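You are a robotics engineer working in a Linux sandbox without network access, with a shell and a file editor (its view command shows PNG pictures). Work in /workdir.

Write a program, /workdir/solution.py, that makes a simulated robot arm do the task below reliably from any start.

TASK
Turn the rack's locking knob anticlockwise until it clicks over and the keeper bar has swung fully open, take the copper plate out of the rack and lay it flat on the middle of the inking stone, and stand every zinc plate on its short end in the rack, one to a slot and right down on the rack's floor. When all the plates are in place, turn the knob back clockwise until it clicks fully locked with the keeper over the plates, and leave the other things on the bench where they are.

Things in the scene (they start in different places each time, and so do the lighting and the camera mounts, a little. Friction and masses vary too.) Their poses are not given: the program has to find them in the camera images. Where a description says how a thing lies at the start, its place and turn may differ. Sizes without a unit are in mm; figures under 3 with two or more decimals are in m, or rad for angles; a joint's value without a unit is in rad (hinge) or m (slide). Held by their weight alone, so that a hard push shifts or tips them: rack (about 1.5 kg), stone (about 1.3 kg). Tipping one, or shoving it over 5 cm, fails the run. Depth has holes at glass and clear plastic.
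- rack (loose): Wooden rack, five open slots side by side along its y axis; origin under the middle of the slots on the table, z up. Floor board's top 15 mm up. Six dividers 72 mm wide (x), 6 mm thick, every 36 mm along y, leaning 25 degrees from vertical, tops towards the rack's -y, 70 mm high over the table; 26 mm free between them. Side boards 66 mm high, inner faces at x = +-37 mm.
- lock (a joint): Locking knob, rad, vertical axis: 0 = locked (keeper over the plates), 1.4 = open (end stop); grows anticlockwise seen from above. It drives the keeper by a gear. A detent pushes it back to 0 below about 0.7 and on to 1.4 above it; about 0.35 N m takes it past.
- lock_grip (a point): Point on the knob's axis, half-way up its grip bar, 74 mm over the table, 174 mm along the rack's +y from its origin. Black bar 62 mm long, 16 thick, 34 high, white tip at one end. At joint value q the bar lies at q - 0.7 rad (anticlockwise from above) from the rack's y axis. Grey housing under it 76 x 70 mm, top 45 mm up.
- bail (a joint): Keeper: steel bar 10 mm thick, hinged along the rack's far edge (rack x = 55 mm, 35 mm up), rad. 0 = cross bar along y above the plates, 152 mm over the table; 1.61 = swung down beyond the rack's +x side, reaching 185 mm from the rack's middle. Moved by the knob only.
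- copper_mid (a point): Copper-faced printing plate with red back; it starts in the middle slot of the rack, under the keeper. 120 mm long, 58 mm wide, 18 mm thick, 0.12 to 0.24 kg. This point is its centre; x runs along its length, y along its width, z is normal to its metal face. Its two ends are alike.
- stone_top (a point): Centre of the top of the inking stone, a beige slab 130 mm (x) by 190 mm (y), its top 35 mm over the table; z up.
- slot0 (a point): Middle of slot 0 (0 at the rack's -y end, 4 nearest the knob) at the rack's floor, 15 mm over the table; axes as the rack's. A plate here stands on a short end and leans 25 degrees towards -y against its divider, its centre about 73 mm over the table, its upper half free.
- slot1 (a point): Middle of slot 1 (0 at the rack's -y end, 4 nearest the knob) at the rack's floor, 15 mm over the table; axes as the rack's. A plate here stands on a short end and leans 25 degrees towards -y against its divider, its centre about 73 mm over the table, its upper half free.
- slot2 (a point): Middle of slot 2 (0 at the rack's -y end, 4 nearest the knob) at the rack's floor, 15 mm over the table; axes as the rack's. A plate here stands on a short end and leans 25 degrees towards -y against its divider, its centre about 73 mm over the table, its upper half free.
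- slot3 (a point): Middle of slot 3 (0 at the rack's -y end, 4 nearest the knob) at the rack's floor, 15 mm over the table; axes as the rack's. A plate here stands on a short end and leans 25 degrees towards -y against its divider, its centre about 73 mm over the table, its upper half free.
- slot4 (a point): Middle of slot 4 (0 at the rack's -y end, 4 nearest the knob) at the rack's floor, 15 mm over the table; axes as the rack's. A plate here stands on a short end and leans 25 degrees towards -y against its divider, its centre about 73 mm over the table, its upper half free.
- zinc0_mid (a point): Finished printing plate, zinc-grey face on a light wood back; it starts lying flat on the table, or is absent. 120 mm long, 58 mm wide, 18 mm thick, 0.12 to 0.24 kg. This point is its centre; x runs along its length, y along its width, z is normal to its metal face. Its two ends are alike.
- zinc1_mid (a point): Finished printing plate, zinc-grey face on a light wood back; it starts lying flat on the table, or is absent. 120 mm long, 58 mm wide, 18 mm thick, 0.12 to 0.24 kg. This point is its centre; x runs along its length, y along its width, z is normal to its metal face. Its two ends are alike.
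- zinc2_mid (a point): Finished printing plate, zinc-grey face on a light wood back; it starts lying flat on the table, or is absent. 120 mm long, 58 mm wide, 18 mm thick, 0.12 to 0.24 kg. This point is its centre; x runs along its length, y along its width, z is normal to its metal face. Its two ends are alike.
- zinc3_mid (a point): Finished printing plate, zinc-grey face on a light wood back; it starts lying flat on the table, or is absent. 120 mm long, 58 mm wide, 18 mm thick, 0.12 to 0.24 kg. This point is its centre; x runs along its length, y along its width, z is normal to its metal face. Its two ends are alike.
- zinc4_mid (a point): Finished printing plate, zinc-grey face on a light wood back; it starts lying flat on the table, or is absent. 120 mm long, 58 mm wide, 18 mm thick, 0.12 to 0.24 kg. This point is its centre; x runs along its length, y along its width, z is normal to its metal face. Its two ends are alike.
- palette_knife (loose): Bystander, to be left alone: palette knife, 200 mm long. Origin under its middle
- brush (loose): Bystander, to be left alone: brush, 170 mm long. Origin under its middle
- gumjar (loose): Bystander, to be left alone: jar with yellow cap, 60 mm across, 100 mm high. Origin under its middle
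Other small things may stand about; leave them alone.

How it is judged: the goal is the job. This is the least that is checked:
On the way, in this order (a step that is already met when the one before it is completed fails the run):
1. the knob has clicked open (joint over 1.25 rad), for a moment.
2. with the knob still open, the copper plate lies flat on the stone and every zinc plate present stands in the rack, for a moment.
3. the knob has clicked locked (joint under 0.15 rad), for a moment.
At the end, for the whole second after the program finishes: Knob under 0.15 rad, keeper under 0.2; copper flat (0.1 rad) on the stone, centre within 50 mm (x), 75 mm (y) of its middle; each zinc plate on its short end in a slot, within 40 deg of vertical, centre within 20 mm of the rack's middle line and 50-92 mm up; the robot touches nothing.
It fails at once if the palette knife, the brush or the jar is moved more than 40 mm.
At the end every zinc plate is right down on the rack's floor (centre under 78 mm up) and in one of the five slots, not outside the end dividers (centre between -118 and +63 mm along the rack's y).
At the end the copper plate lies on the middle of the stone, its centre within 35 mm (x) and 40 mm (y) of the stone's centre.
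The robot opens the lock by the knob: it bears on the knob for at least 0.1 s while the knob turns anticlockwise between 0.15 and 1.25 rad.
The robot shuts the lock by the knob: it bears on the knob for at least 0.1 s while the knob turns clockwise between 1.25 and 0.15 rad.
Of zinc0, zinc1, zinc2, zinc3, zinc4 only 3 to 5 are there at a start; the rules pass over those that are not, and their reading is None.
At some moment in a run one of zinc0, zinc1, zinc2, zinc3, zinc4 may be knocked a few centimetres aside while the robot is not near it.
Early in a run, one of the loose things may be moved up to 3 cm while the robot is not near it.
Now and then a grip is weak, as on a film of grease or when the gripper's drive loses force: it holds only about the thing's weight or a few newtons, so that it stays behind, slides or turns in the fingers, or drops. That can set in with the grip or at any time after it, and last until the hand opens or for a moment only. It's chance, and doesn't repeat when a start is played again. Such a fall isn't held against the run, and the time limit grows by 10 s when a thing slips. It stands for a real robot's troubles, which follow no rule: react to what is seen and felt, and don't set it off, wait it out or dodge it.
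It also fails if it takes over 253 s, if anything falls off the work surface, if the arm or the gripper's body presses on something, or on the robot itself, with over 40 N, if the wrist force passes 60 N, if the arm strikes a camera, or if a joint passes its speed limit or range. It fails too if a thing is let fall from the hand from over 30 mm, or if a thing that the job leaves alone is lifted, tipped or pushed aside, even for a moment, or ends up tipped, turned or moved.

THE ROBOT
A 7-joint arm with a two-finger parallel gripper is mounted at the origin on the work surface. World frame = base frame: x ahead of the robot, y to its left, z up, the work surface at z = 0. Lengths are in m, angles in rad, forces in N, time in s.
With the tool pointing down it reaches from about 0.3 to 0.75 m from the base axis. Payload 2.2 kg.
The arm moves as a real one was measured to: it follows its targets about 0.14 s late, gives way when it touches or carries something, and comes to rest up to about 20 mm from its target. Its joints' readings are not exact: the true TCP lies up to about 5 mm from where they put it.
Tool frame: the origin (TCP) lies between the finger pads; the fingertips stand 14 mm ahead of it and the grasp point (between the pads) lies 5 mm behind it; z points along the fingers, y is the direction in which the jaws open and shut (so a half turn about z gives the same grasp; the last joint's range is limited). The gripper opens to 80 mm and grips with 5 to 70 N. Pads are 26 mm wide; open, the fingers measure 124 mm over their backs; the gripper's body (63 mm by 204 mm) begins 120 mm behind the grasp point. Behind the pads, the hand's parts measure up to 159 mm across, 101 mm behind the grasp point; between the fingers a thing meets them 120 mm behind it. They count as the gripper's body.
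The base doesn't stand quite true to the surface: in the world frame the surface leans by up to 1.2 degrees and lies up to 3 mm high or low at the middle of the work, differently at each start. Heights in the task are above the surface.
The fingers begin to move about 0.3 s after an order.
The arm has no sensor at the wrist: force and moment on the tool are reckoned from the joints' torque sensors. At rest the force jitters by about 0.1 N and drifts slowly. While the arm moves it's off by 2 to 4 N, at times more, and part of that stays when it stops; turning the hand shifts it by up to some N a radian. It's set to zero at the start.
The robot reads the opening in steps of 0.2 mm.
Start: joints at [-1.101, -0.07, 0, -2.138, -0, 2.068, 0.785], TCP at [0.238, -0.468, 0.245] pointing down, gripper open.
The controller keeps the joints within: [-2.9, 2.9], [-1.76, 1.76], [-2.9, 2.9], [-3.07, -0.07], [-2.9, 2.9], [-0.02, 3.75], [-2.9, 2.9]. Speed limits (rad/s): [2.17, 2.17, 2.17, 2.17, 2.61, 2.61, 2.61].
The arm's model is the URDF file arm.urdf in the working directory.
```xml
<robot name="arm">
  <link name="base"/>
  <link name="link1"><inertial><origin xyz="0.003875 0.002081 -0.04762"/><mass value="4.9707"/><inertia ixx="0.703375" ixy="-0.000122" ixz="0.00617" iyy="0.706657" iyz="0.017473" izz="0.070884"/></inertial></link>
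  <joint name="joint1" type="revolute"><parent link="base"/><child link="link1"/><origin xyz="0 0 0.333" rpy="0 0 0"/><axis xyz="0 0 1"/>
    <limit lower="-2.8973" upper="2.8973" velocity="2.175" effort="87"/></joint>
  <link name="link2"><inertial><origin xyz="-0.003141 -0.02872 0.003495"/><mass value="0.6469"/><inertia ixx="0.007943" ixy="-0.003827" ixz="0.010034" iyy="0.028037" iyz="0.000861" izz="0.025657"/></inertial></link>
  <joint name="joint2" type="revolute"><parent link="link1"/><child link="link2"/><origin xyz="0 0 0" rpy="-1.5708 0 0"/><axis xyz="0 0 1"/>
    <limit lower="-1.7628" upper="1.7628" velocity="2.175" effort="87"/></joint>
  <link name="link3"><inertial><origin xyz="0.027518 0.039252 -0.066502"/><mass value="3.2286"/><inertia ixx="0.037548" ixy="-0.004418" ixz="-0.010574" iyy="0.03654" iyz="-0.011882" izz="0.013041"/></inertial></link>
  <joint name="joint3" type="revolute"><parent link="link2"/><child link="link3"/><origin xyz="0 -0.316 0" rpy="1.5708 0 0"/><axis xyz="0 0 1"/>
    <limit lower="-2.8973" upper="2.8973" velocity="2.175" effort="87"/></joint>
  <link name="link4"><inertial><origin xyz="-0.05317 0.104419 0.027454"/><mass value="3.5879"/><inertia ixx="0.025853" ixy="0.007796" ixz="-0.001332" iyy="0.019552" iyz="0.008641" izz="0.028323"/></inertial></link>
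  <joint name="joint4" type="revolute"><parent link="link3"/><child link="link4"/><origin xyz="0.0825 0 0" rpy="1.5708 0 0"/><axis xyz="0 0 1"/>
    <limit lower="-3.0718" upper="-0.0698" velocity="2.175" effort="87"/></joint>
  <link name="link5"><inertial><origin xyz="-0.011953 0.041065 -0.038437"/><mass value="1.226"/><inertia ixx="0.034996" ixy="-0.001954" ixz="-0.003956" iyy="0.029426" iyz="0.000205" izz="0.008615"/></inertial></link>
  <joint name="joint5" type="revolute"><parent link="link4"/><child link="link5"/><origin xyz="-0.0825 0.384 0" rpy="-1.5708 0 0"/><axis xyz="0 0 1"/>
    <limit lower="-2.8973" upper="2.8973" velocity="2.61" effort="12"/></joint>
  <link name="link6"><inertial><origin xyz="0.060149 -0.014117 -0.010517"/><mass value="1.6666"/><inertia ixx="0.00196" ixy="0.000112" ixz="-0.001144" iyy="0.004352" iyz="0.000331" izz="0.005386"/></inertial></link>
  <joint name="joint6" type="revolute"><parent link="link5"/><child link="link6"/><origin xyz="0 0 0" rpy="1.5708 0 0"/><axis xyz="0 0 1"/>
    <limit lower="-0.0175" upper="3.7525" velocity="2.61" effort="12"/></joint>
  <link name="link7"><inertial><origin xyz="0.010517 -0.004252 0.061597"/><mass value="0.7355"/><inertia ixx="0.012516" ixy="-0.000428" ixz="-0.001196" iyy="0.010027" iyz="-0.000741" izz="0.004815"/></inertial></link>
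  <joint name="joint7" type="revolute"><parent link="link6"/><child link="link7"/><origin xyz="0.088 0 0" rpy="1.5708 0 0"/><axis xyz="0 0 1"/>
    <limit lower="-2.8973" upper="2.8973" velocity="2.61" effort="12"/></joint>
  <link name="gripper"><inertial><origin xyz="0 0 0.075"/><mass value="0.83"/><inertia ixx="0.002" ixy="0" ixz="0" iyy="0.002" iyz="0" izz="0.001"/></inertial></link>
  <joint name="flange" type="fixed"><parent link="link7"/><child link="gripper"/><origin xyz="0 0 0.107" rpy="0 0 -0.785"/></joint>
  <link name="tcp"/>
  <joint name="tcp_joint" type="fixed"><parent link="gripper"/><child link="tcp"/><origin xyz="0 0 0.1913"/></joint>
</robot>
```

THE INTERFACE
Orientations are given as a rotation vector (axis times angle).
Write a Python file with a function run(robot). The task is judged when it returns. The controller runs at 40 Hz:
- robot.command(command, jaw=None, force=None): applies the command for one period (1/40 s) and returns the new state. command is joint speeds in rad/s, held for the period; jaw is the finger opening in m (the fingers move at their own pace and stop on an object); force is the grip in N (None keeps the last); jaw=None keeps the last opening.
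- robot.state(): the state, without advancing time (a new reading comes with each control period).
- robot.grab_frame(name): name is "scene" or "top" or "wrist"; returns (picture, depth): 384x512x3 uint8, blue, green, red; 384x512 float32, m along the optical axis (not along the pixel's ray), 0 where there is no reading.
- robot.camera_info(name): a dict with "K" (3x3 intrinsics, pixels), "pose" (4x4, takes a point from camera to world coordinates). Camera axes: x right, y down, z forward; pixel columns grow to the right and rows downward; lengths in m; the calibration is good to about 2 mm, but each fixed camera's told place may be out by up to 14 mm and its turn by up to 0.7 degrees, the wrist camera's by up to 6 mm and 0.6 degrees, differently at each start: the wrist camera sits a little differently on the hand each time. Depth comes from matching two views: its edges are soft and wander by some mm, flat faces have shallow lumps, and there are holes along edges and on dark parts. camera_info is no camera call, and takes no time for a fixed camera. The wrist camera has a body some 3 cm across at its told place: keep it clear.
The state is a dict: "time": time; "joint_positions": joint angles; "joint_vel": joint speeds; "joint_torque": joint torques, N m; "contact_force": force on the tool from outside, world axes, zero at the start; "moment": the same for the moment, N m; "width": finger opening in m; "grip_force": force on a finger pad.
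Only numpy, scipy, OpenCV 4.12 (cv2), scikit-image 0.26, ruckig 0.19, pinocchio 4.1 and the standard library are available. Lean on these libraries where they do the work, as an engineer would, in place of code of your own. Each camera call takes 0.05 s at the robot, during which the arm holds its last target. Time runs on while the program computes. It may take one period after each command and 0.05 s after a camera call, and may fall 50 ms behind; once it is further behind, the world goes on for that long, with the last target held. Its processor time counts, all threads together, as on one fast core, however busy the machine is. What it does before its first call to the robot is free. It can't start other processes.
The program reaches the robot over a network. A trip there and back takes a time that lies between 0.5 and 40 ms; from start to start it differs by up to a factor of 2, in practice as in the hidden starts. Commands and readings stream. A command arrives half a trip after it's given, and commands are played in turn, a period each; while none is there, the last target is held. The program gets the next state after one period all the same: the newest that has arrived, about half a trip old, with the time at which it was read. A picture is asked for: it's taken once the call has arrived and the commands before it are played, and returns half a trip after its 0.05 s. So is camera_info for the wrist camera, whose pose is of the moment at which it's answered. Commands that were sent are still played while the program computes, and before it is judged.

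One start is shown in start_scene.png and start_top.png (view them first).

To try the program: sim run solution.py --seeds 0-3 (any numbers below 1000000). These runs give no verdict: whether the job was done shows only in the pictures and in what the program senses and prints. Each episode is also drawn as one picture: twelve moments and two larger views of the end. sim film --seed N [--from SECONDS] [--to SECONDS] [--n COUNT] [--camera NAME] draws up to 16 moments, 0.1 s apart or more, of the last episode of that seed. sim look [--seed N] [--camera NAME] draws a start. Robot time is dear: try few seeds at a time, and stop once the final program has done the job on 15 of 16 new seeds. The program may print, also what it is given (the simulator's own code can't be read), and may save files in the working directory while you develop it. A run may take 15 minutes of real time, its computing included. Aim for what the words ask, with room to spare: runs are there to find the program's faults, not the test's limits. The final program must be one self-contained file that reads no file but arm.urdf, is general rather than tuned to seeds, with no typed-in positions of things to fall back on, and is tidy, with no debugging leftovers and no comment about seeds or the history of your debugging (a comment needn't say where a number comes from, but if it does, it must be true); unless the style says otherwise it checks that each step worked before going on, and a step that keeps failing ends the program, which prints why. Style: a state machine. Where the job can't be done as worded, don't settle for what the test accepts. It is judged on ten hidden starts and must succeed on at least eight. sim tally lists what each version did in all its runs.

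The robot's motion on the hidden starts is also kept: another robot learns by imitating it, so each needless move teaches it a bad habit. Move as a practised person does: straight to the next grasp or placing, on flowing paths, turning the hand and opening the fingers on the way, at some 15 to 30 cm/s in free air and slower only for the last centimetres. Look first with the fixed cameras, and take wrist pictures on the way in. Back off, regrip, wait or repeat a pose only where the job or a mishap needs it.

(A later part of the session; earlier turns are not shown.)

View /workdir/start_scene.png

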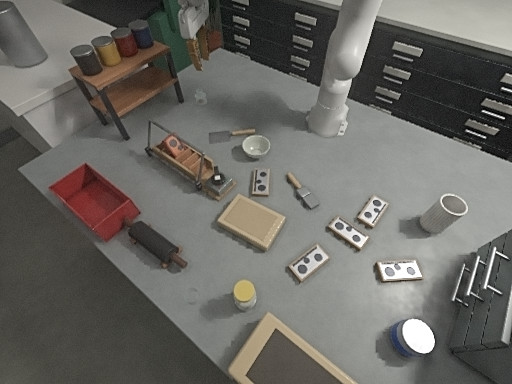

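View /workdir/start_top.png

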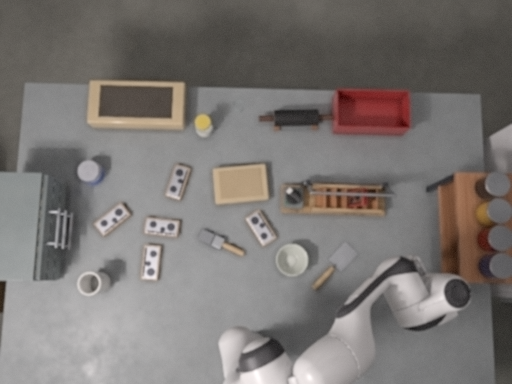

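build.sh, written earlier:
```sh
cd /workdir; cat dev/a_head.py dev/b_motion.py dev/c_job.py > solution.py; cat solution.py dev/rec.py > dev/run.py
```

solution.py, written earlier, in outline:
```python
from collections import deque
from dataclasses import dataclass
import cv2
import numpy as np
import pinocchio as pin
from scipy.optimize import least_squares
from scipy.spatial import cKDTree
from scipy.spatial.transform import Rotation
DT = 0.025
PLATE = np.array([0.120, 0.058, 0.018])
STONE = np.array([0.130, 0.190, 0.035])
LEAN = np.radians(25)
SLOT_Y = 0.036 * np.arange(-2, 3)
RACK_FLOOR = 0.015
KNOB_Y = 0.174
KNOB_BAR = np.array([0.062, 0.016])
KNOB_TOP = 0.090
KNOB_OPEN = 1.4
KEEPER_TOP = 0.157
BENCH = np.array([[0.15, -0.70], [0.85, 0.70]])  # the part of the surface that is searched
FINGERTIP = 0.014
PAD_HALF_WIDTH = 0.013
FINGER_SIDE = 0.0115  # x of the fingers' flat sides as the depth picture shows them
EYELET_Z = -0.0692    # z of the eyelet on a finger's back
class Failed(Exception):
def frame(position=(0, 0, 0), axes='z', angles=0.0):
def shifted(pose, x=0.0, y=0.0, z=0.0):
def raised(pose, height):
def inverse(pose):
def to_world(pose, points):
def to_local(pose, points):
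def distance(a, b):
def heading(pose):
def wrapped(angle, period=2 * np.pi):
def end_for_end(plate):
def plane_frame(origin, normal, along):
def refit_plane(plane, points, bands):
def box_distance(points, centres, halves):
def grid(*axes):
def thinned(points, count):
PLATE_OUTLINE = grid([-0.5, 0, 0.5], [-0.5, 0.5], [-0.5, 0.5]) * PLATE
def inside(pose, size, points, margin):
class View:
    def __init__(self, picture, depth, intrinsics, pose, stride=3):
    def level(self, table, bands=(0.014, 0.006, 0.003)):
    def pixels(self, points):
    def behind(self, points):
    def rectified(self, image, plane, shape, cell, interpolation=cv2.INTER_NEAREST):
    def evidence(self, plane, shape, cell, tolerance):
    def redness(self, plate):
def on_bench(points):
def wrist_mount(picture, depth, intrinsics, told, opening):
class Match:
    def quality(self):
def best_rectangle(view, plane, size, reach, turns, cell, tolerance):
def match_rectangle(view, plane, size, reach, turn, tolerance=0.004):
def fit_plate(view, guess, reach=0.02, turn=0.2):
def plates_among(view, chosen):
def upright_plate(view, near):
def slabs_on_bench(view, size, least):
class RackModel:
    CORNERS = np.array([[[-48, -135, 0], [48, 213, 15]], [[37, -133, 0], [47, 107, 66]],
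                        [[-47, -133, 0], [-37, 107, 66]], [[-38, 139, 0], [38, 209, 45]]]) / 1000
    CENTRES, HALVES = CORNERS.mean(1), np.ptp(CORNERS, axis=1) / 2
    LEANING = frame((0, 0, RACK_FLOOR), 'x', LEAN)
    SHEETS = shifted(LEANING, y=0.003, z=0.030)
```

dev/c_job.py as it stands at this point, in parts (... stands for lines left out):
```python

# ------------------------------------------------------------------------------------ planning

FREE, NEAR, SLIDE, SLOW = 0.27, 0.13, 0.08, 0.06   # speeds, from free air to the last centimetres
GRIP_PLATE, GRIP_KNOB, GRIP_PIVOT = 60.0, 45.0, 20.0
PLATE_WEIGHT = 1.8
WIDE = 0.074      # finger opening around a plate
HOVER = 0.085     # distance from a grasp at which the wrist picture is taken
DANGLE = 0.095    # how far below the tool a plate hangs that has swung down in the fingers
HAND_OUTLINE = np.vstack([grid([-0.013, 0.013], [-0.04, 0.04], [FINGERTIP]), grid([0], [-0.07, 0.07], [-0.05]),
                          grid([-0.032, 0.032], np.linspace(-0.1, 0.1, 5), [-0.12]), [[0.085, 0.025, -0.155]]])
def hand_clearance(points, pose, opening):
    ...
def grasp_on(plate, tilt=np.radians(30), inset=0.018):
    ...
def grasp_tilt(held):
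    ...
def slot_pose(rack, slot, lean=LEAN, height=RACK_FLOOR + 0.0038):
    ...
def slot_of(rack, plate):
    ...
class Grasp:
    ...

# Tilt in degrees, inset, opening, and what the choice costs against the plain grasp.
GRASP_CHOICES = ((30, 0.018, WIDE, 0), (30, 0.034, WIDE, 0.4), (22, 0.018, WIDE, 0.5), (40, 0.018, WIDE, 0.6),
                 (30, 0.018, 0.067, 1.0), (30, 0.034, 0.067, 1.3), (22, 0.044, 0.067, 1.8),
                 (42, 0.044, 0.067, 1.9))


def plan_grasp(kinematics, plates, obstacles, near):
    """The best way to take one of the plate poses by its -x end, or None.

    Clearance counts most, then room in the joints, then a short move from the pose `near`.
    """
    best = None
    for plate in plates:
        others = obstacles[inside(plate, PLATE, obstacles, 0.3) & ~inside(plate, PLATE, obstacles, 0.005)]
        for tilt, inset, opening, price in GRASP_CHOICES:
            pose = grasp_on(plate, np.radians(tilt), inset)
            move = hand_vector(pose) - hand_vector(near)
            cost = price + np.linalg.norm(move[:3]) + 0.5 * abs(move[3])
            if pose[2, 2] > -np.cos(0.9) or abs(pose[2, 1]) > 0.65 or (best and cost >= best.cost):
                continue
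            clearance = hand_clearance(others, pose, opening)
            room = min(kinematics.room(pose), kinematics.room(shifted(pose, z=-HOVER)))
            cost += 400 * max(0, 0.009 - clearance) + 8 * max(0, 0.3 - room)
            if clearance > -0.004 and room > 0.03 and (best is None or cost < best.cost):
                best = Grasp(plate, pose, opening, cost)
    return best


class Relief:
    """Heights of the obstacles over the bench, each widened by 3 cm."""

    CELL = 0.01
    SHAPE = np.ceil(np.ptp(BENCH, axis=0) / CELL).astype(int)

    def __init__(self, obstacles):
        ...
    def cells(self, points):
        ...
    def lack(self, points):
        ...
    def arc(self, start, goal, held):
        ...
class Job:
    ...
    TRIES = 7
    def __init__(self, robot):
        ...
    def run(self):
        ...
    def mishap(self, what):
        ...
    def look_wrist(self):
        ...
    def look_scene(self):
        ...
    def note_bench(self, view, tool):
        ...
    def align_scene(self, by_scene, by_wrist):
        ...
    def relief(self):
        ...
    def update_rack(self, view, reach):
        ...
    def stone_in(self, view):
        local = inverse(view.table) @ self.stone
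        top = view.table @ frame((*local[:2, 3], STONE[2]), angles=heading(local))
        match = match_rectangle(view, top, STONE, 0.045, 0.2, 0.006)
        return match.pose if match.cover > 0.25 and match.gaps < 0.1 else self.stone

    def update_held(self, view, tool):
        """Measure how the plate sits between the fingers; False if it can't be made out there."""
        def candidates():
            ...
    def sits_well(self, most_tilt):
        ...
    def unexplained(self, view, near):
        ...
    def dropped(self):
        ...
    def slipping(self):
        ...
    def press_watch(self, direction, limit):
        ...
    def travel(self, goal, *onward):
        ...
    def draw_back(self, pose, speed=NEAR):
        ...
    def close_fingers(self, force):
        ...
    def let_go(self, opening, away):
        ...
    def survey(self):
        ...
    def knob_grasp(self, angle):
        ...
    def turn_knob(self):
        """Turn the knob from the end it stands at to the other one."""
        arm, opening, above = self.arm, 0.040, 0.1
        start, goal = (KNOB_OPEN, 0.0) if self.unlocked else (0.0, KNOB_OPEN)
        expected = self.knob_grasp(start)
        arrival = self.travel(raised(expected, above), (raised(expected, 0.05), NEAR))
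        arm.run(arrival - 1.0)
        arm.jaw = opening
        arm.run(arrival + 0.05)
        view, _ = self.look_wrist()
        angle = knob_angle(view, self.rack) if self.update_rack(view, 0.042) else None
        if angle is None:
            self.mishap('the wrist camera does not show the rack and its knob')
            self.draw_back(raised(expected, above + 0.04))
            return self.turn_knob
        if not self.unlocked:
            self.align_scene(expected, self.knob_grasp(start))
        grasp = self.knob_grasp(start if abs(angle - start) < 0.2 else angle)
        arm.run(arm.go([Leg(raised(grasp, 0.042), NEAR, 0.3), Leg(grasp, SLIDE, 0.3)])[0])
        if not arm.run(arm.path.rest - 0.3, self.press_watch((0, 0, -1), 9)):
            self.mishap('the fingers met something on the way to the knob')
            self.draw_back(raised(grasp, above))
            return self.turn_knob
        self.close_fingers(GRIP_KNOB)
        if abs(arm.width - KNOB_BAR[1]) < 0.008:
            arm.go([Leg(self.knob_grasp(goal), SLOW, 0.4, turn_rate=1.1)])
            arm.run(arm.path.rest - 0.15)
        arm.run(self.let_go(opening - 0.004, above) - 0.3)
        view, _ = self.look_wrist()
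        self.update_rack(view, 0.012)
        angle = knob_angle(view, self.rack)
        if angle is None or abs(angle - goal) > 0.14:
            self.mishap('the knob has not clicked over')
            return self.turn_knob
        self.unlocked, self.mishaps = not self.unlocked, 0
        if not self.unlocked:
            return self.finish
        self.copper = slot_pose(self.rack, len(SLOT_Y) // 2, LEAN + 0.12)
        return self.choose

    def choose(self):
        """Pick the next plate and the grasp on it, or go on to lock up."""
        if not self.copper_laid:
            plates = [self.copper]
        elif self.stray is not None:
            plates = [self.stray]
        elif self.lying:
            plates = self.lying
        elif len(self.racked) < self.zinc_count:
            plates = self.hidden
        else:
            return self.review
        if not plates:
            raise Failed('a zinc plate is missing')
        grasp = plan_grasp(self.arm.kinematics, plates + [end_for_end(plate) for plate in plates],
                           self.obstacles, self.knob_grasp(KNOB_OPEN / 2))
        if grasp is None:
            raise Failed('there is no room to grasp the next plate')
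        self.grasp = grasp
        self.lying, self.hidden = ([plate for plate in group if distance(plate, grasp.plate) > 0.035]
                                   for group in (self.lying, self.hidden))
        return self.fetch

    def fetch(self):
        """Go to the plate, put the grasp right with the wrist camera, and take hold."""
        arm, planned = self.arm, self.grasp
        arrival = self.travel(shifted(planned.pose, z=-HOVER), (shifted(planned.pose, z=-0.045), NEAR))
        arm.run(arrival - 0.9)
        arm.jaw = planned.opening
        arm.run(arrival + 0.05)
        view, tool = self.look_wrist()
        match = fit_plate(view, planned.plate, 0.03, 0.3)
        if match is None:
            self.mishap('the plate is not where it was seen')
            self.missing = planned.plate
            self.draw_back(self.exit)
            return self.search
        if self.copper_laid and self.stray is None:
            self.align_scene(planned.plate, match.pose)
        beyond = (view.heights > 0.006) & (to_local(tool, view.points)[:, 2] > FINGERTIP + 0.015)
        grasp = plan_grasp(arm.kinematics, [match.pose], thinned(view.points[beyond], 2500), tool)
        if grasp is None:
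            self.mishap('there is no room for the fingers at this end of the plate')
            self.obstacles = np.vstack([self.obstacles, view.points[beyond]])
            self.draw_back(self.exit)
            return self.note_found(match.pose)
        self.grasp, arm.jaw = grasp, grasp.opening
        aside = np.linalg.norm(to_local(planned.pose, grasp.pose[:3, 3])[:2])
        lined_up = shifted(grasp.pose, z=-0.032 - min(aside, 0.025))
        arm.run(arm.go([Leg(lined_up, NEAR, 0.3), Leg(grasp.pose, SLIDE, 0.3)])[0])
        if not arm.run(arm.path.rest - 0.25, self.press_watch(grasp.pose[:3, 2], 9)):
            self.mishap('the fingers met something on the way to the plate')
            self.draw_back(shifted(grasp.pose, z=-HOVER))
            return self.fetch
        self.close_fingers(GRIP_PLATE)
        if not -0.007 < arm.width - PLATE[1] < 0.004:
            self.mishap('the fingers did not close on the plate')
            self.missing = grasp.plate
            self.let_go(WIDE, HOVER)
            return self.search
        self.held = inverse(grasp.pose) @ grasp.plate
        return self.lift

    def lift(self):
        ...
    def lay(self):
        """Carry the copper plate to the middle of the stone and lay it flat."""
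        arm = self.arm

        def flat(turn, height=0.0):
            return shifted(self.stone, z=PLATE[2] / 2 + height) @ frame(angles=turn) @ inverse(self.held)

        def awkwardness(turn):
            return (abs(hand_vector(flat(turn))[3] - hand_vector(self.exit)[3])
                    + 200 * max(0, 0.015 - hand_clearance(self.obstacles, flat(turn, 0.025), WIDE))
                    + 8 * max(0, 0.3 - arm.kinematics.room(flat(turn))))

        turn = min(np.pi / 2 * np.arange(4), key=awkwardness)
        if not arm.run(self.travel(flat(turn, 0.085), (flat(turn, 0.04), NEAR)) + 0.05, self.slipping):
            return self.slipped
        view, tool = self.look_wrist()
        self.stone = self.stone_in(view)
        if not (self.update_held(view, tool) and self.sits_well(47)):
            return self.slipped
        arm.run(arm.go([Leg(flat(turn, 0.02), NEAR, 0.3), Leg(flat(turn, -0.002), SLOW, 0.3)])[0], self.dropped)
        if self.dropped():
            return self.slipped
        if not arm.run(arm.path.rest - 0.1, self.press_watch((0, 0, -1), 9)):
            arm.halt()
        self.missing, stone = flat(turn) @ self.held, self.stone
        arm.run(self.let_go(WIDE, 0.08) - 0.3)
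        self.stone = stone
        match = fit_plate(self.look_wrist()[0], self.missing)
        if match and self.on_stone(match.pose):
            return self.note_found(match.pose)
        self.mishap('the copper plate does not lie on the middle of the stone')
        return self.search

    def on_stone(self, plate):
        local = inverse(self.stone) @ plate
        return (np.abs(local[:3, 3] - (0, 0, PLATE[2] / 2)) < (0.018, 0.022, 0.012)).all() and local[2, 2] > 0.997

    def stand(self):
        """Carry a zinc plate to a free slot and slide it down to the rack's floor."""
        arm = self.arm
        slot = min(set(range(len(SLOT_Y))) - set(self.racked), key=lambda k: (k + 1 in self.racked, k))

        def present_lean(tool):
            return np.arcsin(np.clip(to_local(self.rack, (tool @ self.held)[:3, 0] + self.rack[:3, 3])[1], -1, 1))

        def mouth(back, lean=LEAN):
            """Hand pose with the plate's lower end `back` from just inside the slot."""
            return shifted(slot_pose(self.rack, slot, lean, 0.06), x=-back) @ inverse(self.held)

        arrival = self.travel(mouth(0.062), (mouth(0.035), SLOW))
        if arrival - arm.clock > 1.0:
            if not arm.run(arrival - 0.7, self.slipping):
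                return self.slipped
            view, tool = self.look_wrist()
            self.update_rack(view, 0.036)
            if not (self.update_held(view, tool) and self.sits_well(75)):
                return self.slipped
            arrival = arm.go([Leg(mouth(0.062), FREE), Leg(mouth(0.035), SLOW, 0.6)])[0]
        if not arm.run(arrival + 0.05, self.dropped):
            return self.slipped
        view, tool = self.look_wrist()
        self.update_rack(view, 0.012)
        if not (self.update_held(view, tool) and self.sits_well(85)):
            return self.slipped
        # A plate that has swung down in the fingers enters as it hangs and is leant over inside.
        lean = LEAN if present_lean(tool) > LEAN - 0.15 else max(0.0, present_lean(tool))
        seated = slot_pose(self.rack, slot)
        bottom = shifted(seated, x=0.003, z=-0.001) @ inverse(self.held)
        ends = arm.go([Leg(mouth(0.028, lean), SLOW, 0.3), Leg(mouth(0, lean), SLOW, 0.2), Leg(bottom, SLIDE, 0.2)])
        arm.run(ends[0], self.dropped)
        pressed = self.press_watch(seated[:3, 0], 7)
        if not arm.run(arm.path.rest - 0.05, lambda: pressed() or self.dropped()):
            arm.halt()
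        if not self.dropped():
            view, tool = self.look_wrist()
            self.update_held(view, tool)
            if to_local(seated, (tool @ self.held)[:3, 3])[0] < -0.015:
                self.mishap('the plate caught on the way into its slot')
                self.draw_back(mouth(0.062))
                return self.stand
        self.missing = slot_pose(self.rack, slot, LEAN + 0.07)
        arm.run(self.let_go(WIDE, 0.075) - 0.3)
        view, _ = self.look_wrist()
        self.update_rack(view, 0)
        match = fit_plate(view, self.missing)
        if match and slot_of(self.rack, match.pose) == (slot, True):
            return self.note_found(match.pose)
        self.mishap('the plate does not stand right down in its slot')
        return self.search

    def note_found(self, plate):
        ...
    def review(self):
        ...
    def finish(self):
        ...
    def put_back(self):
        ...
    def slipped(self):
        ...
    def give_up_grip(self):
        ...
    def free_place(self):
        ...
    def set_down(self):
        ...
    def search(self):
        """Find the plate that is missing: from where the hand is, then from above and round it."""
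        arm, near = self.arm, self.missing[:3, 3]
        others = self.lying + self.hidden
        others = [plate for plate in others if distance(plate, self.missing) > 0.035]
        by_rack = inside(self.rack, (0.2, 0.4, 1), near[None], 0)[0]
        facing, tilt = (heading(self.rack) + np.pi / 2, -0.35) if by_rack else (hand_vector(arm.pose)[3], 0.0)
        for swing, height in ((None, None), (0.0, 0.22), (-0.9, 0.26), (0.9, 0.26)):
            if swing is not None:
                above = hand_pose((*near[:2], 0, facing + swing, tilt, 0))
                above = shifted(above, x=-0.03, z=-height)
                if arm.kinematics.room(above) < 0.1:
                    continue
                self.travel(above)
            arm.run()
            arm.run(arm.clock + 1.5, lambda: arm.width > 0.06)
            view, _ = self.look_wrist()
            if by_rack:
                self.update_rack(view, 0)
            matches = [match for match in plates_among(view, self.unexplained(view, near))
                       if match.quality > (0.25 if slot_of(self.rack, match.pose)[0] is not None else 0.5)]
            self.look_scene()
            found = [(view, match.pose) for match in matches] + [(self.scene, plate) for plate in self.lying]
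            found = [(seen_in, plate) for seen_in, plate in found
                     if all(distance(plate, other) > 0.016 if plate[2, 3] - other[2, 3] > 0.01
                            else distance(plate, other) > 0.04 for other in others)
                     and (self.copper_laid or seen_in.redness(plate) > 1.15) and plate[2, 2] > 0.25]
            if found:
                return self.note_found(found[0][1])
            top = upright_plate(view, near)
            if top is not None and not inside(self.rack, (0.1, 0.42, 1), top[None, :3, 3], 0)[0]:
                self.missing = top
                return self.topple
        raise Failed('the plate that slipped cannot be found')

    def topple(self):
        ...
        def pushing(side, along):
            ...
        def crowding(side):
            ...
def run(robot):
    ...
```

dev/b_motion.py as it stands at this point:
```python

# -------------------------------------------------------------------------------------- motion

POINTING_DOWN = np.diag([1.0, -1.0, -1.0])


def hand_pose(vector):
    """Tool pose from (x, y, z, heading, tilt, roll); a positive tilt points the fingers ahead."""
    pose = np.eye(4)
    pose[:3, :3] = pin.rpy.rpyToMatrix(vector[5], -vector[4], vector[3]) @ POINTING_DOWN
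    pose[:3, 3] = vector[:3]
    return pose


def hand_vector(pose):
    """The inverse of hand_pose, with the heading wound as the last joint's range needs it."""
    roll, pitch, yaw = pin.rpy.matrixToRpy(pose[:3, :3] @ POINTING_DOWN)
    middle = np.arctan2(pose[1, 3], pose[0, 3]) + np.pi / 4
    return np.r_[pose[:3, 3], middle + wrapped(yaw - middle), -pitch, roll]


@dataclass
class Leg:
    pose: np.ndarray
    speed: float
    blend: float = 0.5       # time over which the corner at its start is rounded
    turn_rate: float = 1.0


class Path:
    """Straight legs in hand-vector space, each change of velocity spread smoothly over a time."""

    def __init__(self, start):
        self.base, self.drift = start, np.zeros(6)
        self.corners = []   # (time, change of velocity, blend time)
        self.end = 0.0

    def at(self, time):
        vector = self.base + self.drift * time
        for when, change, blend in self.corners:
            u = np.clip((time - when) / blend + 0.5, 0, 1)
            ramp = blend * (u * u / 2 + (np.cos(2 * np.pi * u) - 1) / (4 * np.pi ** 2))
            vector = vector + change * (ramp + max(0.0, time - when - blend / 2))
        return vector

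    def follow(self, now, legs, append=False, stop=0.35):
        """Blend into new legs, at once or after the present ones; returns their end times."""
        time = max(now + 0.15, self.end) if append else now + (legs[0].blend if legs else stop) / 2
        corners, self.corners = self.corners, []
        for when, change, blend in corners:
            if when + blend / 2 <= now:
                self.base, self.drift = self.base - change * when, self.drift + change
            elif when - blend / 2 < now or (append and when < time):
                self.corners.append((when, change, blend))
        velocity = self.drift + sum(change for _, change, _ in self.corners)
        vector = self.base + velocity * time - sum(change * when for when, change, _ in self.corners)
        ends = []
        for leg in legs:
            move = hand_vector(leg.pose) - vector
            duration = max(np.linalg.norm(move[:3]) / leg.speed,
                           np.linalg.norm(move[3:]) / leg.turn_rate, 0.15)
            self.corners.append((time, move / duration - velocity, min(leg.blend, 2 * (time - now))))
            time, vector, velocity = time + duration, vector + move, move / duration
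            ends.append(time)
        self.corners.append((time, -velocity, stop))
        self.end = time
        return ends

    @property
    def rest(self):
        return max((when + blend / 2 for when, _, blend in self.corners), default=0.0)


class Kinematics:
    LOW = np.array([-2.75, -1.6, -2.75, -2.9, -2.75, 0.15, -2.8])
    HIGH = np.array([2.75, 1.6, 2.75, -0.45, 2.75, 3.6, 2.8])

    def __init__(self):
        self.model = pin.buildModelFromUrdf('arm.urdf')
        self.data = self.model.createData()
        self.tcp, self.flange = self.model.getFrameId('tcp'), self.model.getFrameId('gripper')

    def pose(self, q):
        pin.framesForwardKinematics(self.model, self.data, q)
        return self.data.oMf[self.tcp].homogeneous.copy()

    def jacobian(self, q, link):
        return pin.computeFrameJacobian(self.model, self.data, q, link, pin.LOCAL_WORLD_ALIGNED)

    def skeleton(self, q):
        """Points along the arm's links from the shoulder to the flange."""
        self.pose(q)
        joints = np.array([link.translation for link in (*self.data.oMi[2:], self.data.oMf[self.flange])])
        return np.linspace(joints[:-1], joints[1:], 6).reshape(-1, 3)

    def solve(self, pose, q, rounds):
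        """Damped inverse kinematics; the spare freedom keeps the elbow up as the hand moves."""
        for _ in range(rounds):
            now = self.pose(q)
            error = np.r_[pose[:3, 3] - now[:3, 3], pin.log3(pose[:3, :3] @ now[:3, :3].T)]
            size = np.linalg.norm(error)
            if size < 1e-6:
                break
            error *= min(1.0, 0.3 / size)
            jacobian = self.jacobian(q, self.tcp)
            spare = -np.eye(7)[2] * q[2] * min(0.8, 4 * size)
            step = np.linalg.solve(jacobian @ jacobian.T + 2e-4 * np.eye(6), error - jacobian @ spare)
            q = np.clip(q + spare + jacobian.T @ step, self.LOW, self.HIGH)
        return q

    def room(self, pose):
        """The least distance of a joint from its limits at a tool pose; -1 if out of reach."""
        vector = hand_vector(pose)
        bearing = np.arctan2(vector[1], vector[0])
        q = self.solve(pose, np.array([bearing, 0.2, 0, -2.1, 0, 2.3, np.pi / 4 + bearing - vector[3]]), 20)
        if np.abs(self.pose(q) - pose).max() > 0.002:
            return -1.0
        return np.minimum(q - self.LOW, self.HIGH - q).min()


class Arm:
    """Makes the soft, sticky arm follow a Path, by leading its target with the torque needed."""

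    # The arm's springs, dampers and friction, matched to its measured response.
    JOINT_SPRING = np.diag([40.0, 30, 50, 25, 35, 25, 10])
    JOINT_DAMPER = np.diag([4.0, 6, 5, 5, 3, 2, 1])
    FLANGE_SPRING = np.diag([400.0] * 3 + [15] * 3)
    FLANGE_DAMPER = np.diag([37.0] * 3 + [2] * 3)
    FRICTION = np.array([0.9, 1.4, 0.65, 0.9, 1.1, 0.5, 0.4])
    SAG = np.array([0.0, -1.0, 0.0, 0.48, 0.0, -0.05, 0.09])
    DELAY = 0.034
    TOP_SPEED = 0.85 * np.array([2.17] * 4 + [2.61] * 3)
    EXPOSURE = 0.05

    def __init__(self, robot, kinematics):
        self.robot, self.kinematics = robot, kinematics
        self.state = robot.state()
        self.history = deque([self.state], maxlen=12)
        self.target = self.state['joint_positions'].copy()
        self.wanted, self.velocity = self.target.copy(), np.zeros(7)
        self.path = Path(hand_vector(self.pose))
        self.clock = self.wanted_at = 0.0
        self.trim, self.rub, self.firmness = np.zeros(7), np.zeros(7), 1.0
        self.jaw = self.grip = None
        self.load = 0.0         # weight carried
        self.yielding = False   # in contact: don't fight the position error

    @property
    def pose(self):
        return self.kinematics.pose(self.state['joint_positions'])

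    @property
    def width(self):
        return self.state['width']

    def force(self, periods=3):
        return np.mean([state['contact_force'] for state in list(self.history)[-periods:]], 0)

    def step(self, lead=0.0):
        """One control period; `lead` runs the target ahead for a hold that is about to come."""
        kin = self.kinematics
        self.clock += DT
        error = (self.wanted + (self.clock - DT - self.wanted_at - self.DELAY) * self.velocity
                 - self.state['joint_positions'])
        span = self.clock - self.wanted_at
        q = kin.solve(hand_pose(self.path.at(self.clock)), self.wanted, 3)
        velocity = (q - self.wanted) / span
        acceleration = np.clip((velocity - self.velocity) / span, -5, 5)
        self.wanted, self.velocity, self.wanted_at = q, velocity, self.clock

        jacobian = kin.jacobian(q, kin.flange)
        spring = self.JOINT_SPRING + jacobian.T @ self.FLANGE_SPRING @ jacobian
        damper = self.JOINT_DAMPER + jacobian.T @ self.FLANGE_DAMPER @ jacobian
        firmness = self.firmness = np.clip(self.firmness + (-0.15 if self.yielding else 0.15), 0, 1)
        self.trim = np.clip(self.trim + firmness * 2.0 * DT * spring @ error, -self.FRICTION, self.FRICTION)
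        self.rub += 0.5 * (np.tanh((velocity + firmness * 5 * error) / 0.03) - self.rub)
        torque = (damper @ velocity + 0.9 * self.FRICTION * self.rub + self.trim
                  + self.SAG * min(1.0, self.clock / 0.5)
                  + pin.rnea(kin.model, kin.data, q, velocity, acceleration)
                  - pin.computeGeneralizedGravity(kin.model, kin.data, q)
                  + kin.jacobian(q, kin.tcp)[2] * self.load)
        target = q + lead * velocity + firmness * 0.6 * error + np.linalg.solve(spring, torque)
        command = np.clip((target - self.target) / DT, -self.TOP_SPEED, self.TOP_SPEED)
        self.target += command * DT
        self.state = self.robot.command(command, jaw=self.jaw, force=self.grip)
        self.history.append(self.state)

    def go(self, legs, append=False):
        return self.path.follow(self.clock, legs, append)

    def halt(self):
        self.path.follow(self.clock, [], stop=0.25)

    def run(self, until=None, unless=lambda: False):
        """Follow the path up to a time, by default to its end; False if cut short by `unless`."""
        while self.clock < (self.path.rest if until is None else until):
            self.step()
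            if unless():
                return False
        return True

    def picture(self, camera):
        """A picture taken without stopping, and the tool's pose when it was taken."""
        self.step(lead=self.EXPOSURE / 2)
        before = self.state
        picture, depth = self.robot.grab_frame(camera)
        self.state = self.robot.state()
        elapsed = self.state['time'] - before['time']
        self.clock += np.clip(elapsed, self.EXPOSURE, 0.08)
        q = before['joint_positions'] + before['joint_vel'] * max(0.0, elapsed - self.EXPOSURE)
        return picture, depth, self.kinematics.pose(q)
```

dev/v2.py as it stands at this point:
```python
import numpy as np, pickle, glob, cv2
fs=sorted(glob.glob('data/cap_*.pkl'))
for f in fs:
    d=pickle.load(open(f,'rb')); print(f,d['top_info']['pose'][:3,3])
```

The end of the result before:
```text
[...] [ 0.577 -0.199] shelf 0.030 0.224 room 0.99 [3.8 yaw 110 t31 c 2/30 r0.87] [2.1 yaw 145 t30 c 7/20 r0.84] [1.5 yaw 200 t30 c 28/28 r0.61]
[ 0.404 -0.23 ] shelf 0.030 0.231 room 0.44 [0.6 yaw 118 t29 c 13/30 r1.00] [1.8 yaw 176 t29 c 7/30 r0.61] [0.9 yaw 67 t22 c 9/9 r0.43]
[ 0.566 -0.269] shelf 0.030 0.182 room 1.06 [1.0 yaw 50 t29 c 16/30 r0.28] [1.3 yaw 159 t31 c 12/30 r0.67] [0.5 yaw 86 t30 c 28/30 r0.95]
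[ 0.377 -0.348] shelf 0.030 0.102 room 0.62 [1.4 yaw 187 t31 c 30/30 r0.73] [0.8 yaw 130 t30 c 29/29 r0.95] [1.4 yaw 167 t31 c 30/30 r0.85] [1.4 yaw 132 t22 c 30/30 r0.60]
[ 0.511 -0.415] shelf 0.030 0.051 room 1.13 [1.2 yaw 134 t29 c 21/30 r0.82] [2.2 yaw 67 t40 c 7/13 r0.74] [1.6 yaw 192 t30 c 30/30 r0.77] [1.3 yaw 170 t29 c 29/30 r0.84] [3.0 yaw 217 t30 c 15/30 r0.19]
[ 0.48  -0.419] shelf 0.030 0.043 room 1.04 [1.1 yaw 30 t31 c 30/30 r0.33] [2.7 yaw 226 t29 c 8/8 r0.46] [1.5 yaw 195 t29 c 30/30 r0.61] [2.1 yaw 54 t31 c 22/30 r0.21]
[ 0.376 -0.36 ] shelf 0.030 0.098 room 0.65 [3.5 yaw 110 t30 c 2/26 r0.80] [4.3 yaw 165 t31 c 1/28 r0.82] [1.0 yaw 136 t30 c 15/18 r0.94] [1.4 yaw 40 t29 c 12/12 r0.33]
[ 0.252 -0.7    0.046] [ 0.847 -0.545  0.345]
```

```bash
cd /workdir; python - <<'E'
import re
p='dev/c_job.py';s=open(p).read()
a=s.index('def plan_grasp(');b=s.index('class Relief')
s=s[:a]+'''def plan_grasp(kinematics, plates, obstacles, blur, near):
    """The best way to take one of the plate poses by its -x end, or None.

    Clearance counts most, then room in the joints, then a short move from the pose `near`.
    Points within `blur` of a plate are taken to be its own.
    """
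    options, start = [], hand_vector(near)
    for plate in plates:
        for tilt, inset, opening, price in GRASP_CHOICES:
            pose = grasp_on(plate, np.radians(tilt), inset)
            move = hand_vector(pose) - start
            if pose[2, 2] < -np.cos(0.9) and abs(pose[2, 1]) < 0.65:
                options.append(Grasp(plate, pose, opening, price + np.linalg.norm(move[:3]) + 0.5 * abs(move[3])))
    best = None
    for grasp in sorted(options, key=lambda option: option.cost):
        if best and grasp.cost >= best.cost:
            break
        clearance = hand_clearance(obstacles[~inside(grasp.plate, PLATE, obstacles, blur)], grasp.pose, grasp.opening)
        room = min(kinematics.room(grasp.pose), kinematics.room(shifted(grasp.pose, z=-HOVER)))
        grasp.cost += 400 * max(0, 0.009 - clearance) + 8 * max(0, 0.3 - room)
        if clearance > -0.004 and room > 0.03 and (best is None or grasp.cost < best.cost):
            best = grasp
    return best


'''+s[b:]
s=s.replace("self.obstacles, self.knob_grasp(KNOB_OPEN / 2))","self.obstacles, 0.011, self.knob_grasp(KNOB_OPEN / 2))")
s=s.replace("thinned(view.points[beyond], 2500), tool)","thinned(view.points[beyond], 2500), 0.005, tool)")
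s=s.replace('''        top = view.table @ frame((*local[:2, 3], STONE[2]), angles=heading(local))
        match = match_rectangle(view, top, STONE, 0.045, 0.2, 0.006)
        return match.pose if match.cover > 0.25 and match.gaps < 0.1 else self.stone
''','''        top = view.table @ frame((*local[:2, 3], STONE[2]), angles=heading(local))
        match = match_rectangle(view, top, STONE, 0.045, 0.2, 0.006)
        if match.cover < 0.25 or match.gaps > 0.1:
            return self.stone
        face = view.points[inside(match.pose, STONE * (0.9, 0.9, 0.4), view.points, 0)]
        return shifted(match.pose, z=np.median(to_local(match.pose, face)[:, 2]))
''')
s=s.replace('''        arm.run(arm.go([Leg(flat(turn, 0.02), NEAR, 0.3), Leg(flat(turn, -0.002), SLOW, 0.3)])[0], self.dropped)
        if self.dropped():
''','''        ends = arm.go([Leg(flat(turn, 0.025), NEAR, 0.3), Leg(flat(turn, 0.005), SLIDE, 0.3),
                       Leg(flat(turn, -0.002), TOUCH, 0.25)])
        if not arm.run(ends[0], self.dropped):
''')
s=s.replace("FREE, NEAR, SLIDE, SLOW = 0.27, 0.13, 0.08, 0.06   # speeds, from free air to the last centimetres","FREE, NEAR, SLIDE, SLOW, TOUCH = 0.27, 0.13, 0.08, 0.06, 0.03   # speeds, from free air to contact")
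s=s.replace('''        slot = min(set(range(len(SLOT_Y))) - set(self.racked), key=lambda k: (k + 1 in self.racked, k))
''','''        slot = self.next_slot()
''')
s=s.replace('''    def stand(self):
''','''    def next_slot(self):
        """The rack is filled towards the knob, so that the hand never reaches over a plate."""
        free = [slot for slot in range(len(SLOT_Y)) if slot not in self.racked]
        easy = [slot for slot in free if slot + 1 not in self.racked]
        left = max(1, self.zinc_count - len(self.racked))
        return (easy if len(easy) >= left else free)[-left]

    def stand(self):
''')
s=s.replace('''        view, _ = self.look_wrist()
        self.update_rack(view, 0)
        match = fit_plate(view, self.missing)
''','''        match = fit_plate(self.look_wrist()[0], self.missing)
''')
s=s.replace('''            self.update_held(view, tool)
            if to_local''','''            self.update_rack(view, 0)
            self.update_held(view, tool)
            if to_local''')
s=s.replace('''Leg(mouth(0, lean), SLOW, 0.2), Leg(bottom, SLIDE, 0.2)])''','''Leg(mouth(0, lean), SLOW, 0.2),
                       Leg(shifted(seated, x=-0.004) @ inverse(self.held), SLIDE, 0.2), Leg(bottom, TOUCH, 0.2)])''')
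open(p,'w').write(s)
p='dev/b_motion.py';s=open(p).read()
s=s.replace("np.linalg.norm(move[3:]) / leg.turn_rate","np.abs(move[3:]).sum() / leg.turn_rate").replace("turn_rate: float = 1.0","turn_rate: float = 1.15")
s=s.replace("before['joint_vel'] * max(0.0, elapsed - self.EXPOSURE)","before['joint_vel'] * (elapsed - self.PICTURE_AGE)")
s=s.replace("    EXPOSURE = 0.05\n","    EXPOSURE = 0.05       # the arm holds its target this long for a picture\n    PICTURE_AGE = 0.06    # age of a picture against the state that arrives with it\n")
s=s.replace('''        """The least distance of a joint from its limits at a tool pose; -1 if out of reach."""''','''        """How far a tool pose keeps the joints from their limits and the wrist from the base."""''')
s=s.replace("        return np.minimum(q - self.LOW, self.HIGH - q).min()","        wrist = np.linalg.norm(shifted(pose, z=-0.3)[:2, 3])\n        return min((q - self.LOW).min(), (self.HIGH - q).min(), 5 * (wrist - 0.19))")
open(p,'w').write(s)
E
sh dev/build.sh
cat > dev/t4.py <<'E'
import sys,time,glob,pickle;sys.path.insert(0,'.')
from solution import *
np.set_printoptions(precision=3,suppress=True,linewidth=200)
kin=Kinematics()
class R:
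    def __init__(s,d):s.d=d
    def state(s):return s.d['state2']
    def camera_info(s,n):return {k:v.copy() for k,v in s.d[n+'_info'].items()}
    def grab_frame(s,n):return s.d[n][0]
LIM=np.array([2.17]*4+[2.61]*3)
def follow(j,a,b,held,q):
    P=Path(hand_vector(a));legs=j.relief().arc(a,b,held);P.follow(0,legs);err=sp=0;room=wr=9
    for t in np.arange(0,P.rest,DT):
        T=hand_pose(P.at(t));n=kin.solve(T,q,3);sp=max(sp,(np.abs(n-q)/DT/LIM).max());q=n;err=max(err,np.abs(kin.pose(q)-T).max());room=min(room,(q-kin.LOW).min(),(kin.HIGH-q).min());wr=min(wr,np.linalg.norm(shifted(T,z=-.3)[:2,3]))
    return q,np.array([err,sp,-room,-wr,legs[0].pose[2,3]])
for f in sorted(glob.glob('data/cap_*.pkl')):
    j=Job(R(pickle.load(open(f,'rb'))));j.survey();j.unlocked=True;o=j.obstacles
    j.obstacles=o=o[~(inside(j.rack,(.2,.52,.4),o,0)&(o[:,2]>.09))]
    held=inverse(grasp_on(np.eye(4)));h=shifted(slot_pose(j.rack,2,LEAN,.06),x=-.062)@inverse(held)
    q=kin.solve(h,np.array([-.5,.2,0,-2.1,0,2.3,-1.]),40);out=[]
    for p in j.lying:
        t0=time.time();g=plan_grasp(kin,[p,end_for_end(p)],o,.011,j.knob_grasp(.7));t0=time.time()-t0
        q,a=follow(j,h,shifted(g.pose,z=-HOVER),None,q);q=kin.solve(raised(g.pose,.085),q,10);q,b=follow(j,raised(g.pose,.085),h,held,q);m=np.maximum(a,b)
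        out.append('[%.1f y%.0f t%.0f e%.3f s%.2f r%.2f w%.2f z%.2f %dms]'%(g.cost,*np.degrees(hand_vector(g.pose)[3:5]),m[0],m[1],-m[2],-m[3],m[4],t0*1e3))
    print(*out)
E
OMP_NUM_THREADS=1 python dev/t4.py
```

```text
[0.7 y123 t31 e0.000 s0.32 r0.70 w0.53 z0.20 2ms] [2.1 y49 t23 e0.000 s0.38 r0.18 w0.39 z0.20 16ms] [1.1 y131 t31 e0.000 s0.32 r0.20 w0.38 z0.20 2ms]
[0.7 y104 t30 e0.000 s0.28 r0.35 w0.43 z0.21 2ms] [0.9 y127 t29 e0.000 s0.67 r0.54 w0.48 z0.21 2ms] [0.3 y103 t30 e0.000 s0.53 r0.56 w0.48 z0.23 2ms]
[0.5 y75 t30 e0.000 s0.51 r0.30 w0.41 z0.21 2ms] [0.8 y167 t31 e0.000 s0.52 r0.56 w0.48 z0.20 3ms] [0.7 y117 t31 e0.000 s0.30 r0.20 w0.38 z0.21 3ms]
[1.6 y215 t30 e0.000 s0.54 r0.10 w0.34 z0.21 15ms] [1.7 y95 t31 e0.000 s0.32 r0.40 w0.44 z0.21 11ms] [0.2 y94 t31 e0.000 s0.59 r0.53 w0.48 z0.18 3ms]
[0.4 y82 t31 e0.000 s0.34 r0.59 w0.51 z0.20 3ms] [0.7 y117 t31 e0.000 s0.35 r0.77 w0.55 z0.21 2ms] [1.0 y147 t31 e0.000 s0.28 r0.31 w0.41 z0.21 3ms] [0.8 y112 t31 e0.000 s0.24 r0.57 w0.49 z0.21 3ms] [0.7 y133 t31 e0.000 s0.34 r0.53 w0.48 z0.20 3ms]
[1.1 y115 t30 e0.000 s0.27 r0.50 w0.47 z0.22 2ms] [1.9 y221 t31 e0.000 s0.46 r0.29 w0.40 z0.22 21ms] [1.2 y166 t31 e0.000 s0.41 r0.63 w0.51 z0.21 4ms] [1.2 y21 t29 e0.000 s1.18 r0.35 w0.45 z0.21 2ms]
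[1.3 y199 t30 e0.000 s0.50 r0.38 w0.45 z0.21 10ms] [1.1 y168 t30 e0.000 s0.49 r0.36 w0.42 z0.21 2ms] [0.5 y80 t29 e0.000 s0.34 r0.58 w0.49 z0.21 3ms] [1.8 y198 t30 e0.000 s0.52 r0.24 w0.47 z0.20 22ms] [0.7 y71 t29 e0.000 s0.43 r0.41 w0.45 z0.22 2ms]
[1.4 y52 t30 e0.000 s0.58 r0.34 w0.43 z0.21 5ms] [0.9 y27 t30 e0.000 s0.49 r0.46 w0.47 z0.20 3ms] [1.8 y29 t22 e0.000 s0.66 r0.25 w0.42 z0.21 16ms] [1.4 y204 t30 e0.000 s0.40 r0.43 w0.45 z0.21 7ms] [0.6 y140 t31 e0.000 s0.37 r0.70 w0.53 z0.20 3ms]
[0.9 y49 t31 e0.000 s0.31 r0.31 w0.42 z0.21 3ms] [1.5 y204 t29 e0.000 s0.47 r0.32 w0.41 z0.20 16ms] [1.4 y169 t30 e0.000 s0.47 r0.23 w0.39 z0.21 6ms] [0.9 y157 t30 e0.000 s0.71 r0.58 w0.49 z0.19 2ms]
[1.2 y-2 t29 e0.000 s1.52 r0.42 w0.45 z0.21 2ms] [0.3 y68 t30 e0.000 s0.57 r0.46 w0.45 z0.25 2ms] [1.1 y156 t31 e0.000 s0.55 r0.31 w0.41 z0.21 4ms] [0.9 y145 t31 e0.000 s0.38 r0.34 w0.41 z0.21 6ms]
[1.4 y184 t30 e0.000 s0.38 r0.49 w0.47 z0.21 4ms] [0.7 y40 t30 e0.000 s0.60 r0.55 w0.48 z0.20 2ms] [2.0 y45 t30 e0.000 s0.77 r0.11 w0.35 z0.18 14ms]
[1.1 y50 t30 e0.000 s0.40 r0.25 w0.40 z0.21 3ms] [0.6 y72 t30 e0.000 s0.38 r0.43 w0.45 z0.21 2ms] [2.0 y154 t30 e0.000 s0.66 r0.43 w0.44 z0.21 25ms] [0.5 y121 t30 e0.000 s0.52 r0.46 w0.45 z0.22 2ms]
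[1.7 y-4 t23 e0.000 s0.69 r0.45 w0.47 z0.21 7ms] [0.9 y143 t28 e0.000 s0.87 r0.54 w0.48 z0.21 2ms] [1.0 y119 t29 e0.000 s0.38 r0.14 w0.36 z0.21 2ms] [0.5 y101 t29 e0.000 s0.44 r0.30 w0.42 z0.19 3ms]
[3.0 y83 t21 e0.000 s0.51 r0.05 w0.34 z0.21 21ms] [2.0 y75 t30 e0.000 s0.69 r0.09 w0.35 z0.20 16ms] [0.8 y127 t29 e0.000 s0.40 r0.70 w0.52 z0.21 2ms] [1.0 y179 t30 e0.000 s0.67 r0.60 w0.50 z0.20 4ms] [0.2 y91 t29 e0.000 s0.49 r0.39 w0.45 z0.19 2ms]
[1.3 y31 t30 e0.000 s2.36 r0.13 w0.37 z0.22 2ms] [0.7 y113 t30 e0.000 s0.27 r0.80 w0.56 z0.21 2ms] [0.7 y122 t30 e0.000 s0.32 r0.70 w0.53 z0.20 3ms]
[0.6 y68 t31 e0.000 s0.68 r0.22 w0.39 z0.20 3ms] [0.5 y63 t31 e0.000 s0.39 r0.48 w0.47 z0.20 2ms] [0.8 y106 t31 e0.000 s0.30 r0.43 w0.44 z0.21 2ms] [1.3 y197 t29 e0.000 s0.43 r0.32 w0.40 z0.20 12ms] [1.1 y97 t31 e0.000 s0.45 r0.16 w0.37 z0.20 6ms]
[1.3 y-1 t31 e0.000 s1.16 r0.53 w0.50 z0.21 6ms] [3.0 y244 t30 e0.000 s0.50 r0.17 w0.44 z0.21 27ms] [2.0 y78 t30 e0.000 s0.76 r0.04 w0.33 z0.21 12ms] [1.6 y18 t23 e0.000 s0.81 r0.45 w0.48 z0.21 10ms] [0.8 y146 t30 e0.000 s0.39 r0.69 w0.53 z0.20 2ms]
[0.7 y106 t31 e0.000 s0.24 r0.77 w0.55 z0.20 2ms] [0.7 y82 t31 e0.000 s0.30 r0.60 w0.51 z0.21 2ms] [0.3 y83 t31 e0.000 s0.40 r0.31 w0.43 z0.19 2ms]
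[0.5 y95 t30 e0.000 s0.29 r0.79 w0.55 z0.20 3ms] [0.8 y100 t30 e0.000 s0.25 r0.53 w0.48 z0.21 2ms] [0.8 y137 t29 e0.000 s0.35 r0.47 w0.47 z0.20 2ms] [1.5 y191 t29 e0.000 s0.77 r0.46 w0.46 z0.21 8ms]
[0.8 y110 t31 e0.000 s0.25 r0.65 w0.52 z0.21 3ms] [0.8 y145 t30 e0.000 s0.39 r0.65 w0.52 z0.18 2ms] [1.5 y200 t30 e0.000 s0.37 r0.42 w0.45 z0.21 14ms]
[0.6 y118 t29 e0.000 s0.45 r0.42 w0.44 z0.20 2ms] [1.1 y176 t29 e0.000 s0.40 r0.29 w0.39 z0.19 6ms] [0.7 y67 t30 e0.000 s0.87 r0.17 w0.38 z0.21 2ms]
[1.0 y50 t29 e0.000 s0.35 r0.37 w0.45 z0.21 3ms] [0.9 y159 t31 e0.000 s0.40 r0.69 w0.53 z0.19 2ms] [0.5 y86 t30 e0.000 s0.24 r0.90 w0.59 z0.21 2ms]
[1.4 y187 t31 e0.000 s0.58 r0.22 w0.38 z0.21 3ms] [0.8 y130 t30 e0.000 s0.45 r0.48 w0.46 z0.21 2ms] [1.4 y167 t31 e0.000 s0.61 r0.20 w0.37 z0.22 3ms] [1.4 y132 t22 e0.000 s0.93 r0.36 w0.47 z0.21 8ms]
[1.2 y134 t29 e0.000 s0.40 r0.57 w0.49 z0.22 3ms] [0.6 y67 t30 e0.000 s0.30 r0.71 w0.55 z0.21 3ms] [1.6 y192 t30 e0.000 s0.42 r0.28 w0.40 z0.22 8ms] [1.3 y170 t29 e0.000 s0.51 r0.57 w0.50 z0.21 6ms] [2.6 y217 t30 e0.000 s0.44 r0.19 w0.51 z0.21 34ms]
[1.1 y30 t31 e0.000 s0.60 r0.41 w0.48 z0.21 3ms] [1.9 y226 t29 e0.000 s0.81 r0.31 w0.41 z0.21 12ms] [1.5 y195 t29 e0.000 s0.50 r0.42 w0.45 z0.21 6ms] [2.1 y54 t31 e0.000 s0.58 r0.10 w0.35 z0.19 17ms]
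[0.8 y110 t30 e0.000 s0.39 r0.52 w0.47 z0.21 3ms] [1.2 y165 t31 e0.000 s0.39 r0.24 w0.38 z0.21 3ms] [1.0 y136 t30 e0.000 s0.43 r0.39 w0.43 z0.21 3ms] [1.4 y40 t29 e0.000 s0.74 r0.19 w0.38 z0.25 10ms]
```

```bash
cd /workdir; python - <<'E'
p='dev/b_motion.py';s=open(p).read()
s=s.replace('''        """How far a tool pose keeps the joints from their limits and the wrist from the base."""''','''        """The least distance of a joint from its limits at a tool pose; -1 if out of reach."""''')
s=s.replace("        wrist = np.linalg.norm(shifted(pose, z=-0.3)[:2, 3])\n        return min((q - self.LOW).min(), (self.HIGH - q).min(), 5 * (wrist - 0.19))","        return np.minimum(q - self.LOW, self.HIGH - q).min()")
s=s.replace("spare = -np.eye(7)[2] * q[2] * min(0.8, 4 * size)","spare = -self.CENTRING * q * min(0.8, 4 * size)")
s=s.replace("\n    def __init__(self):\n        self.model","    CENTRING = np.array([0, 0, 1.0, 0, 0.5, 0, 0])\n\n    def __init__(self):\n        self.model")
s=s.replace("the spare freedom keeps the elbow up as the hand moves","the spare freedom keeps elbow and wrist from twisting")
open(p,'w').write(s)
s=open('dev/t4.py').read()
s=s[:s.index("for f in sorted")]+'''
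J=[]
for f in sorted(glob.glob('data/cap_*.pkl')):
    j=Job(R(pickle.load(open(f,'rb'))));j.survey();j.unlocked=True;o=j.obstacles
    j.obstacles=o=o[~(inside(j.rack,(.2,.52,.4),o,0)&(o[:,2]>.09))];J.append(j)
for c3,c5 in [(1,0),(1,.5),(.5,.5),(.5,1),(.3,.3),(1,1)]:
  Kinematics.CENTRING=np.array([0,0,c3,0,c5,0,0]);M=[];Q=[]
  for j in J:
    o=j.obstacles
    held=inverse(grasp_on(np.eye(4)));h=shifted(slot_pose(j.rack,2,LEAN,.06),x=-.062)@inverse(held)
    q=kin.solve(h,np.array([-.5,.2,0,-2.1,0,2.3,-1.]),40)
    for p in j.lying:
        g=plan_grasp(kin,[p,end_for_end(p)],o,.011,j.knob_grasp(.7))
        q,a=follow(j,h,shifted(g.pose,z=-HOVER),None,q);Q.append(q);q=kin.solve(raised(g.pose,.085),q,10);q,b=follow(j,raised(g.pose,.085),h,held,q);M.append(np.maximum(a,b));Q.append(q)
  M=np.array(M);print(c3,c5,M.max(0),np.sort(M[:,1])[-8:],M[:,1].mean(),np.abs(Q).max(0))
'''
open('dev/t5.py','w').write(s)
E
sh dev/build.sh;OMP_NUM_THREADS=1 python dev/t5.py
```

```text
1 0 [ 0.     2.358 -0.042 -0.334  0.252] [0.81  0.868 0.874 0.926 1.156 1.182 1.519 2.358] 0.514404586827252 [0.842 1.045 0.592 2.841 1.429 3.206 2.613]
1 0.5 [ 0.     2.206 -0.038 -0.334  0.252] [0.811 0.866 0.888 0.925 1.109 1.202 1.479 2.206] 0.5121462862048388 [0.878 1.046 0.534 2.844 1.419 3.207 2.62 ]
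0.5 0.5 [ 0.     2.71  -0.04  -0.334  0.252] [0.831 0.838 0.865 0.925 1.106 1.259 1.503 2.71 ] 0.5143888414965224 [0.905 1.052 0.789 2.842 1.423 3.204 2.596]
0.5 1 [ 0.     2.477 -0.035 -0.334  0.252] [0.852 0.865 0.924 0.979 1.066 1.263 1.477 2.477] 0.5158036135054119 [1.04  1.055 0.694 2.846 1.409 3.207 2.661]
0.3 0.3 [ 0.001  4.138 -0.042 -0.334  0.252] [0.81  0.843 0.865 0.924 1.127 1.273 1.536 4.138] 0.527384601006923 [0.852 1.055 1.017 2.839 1.45  3.207 2.578]
1 1 [ 0.     2.102 -0.033 -0.334  0.252] [0.866 0.874 0.906 0.925 1.072 1.219 1.447 2.102] 0.5117054501572347 [1.005 1.047 0.495 2.847 1.407 3.208 2.626]
```

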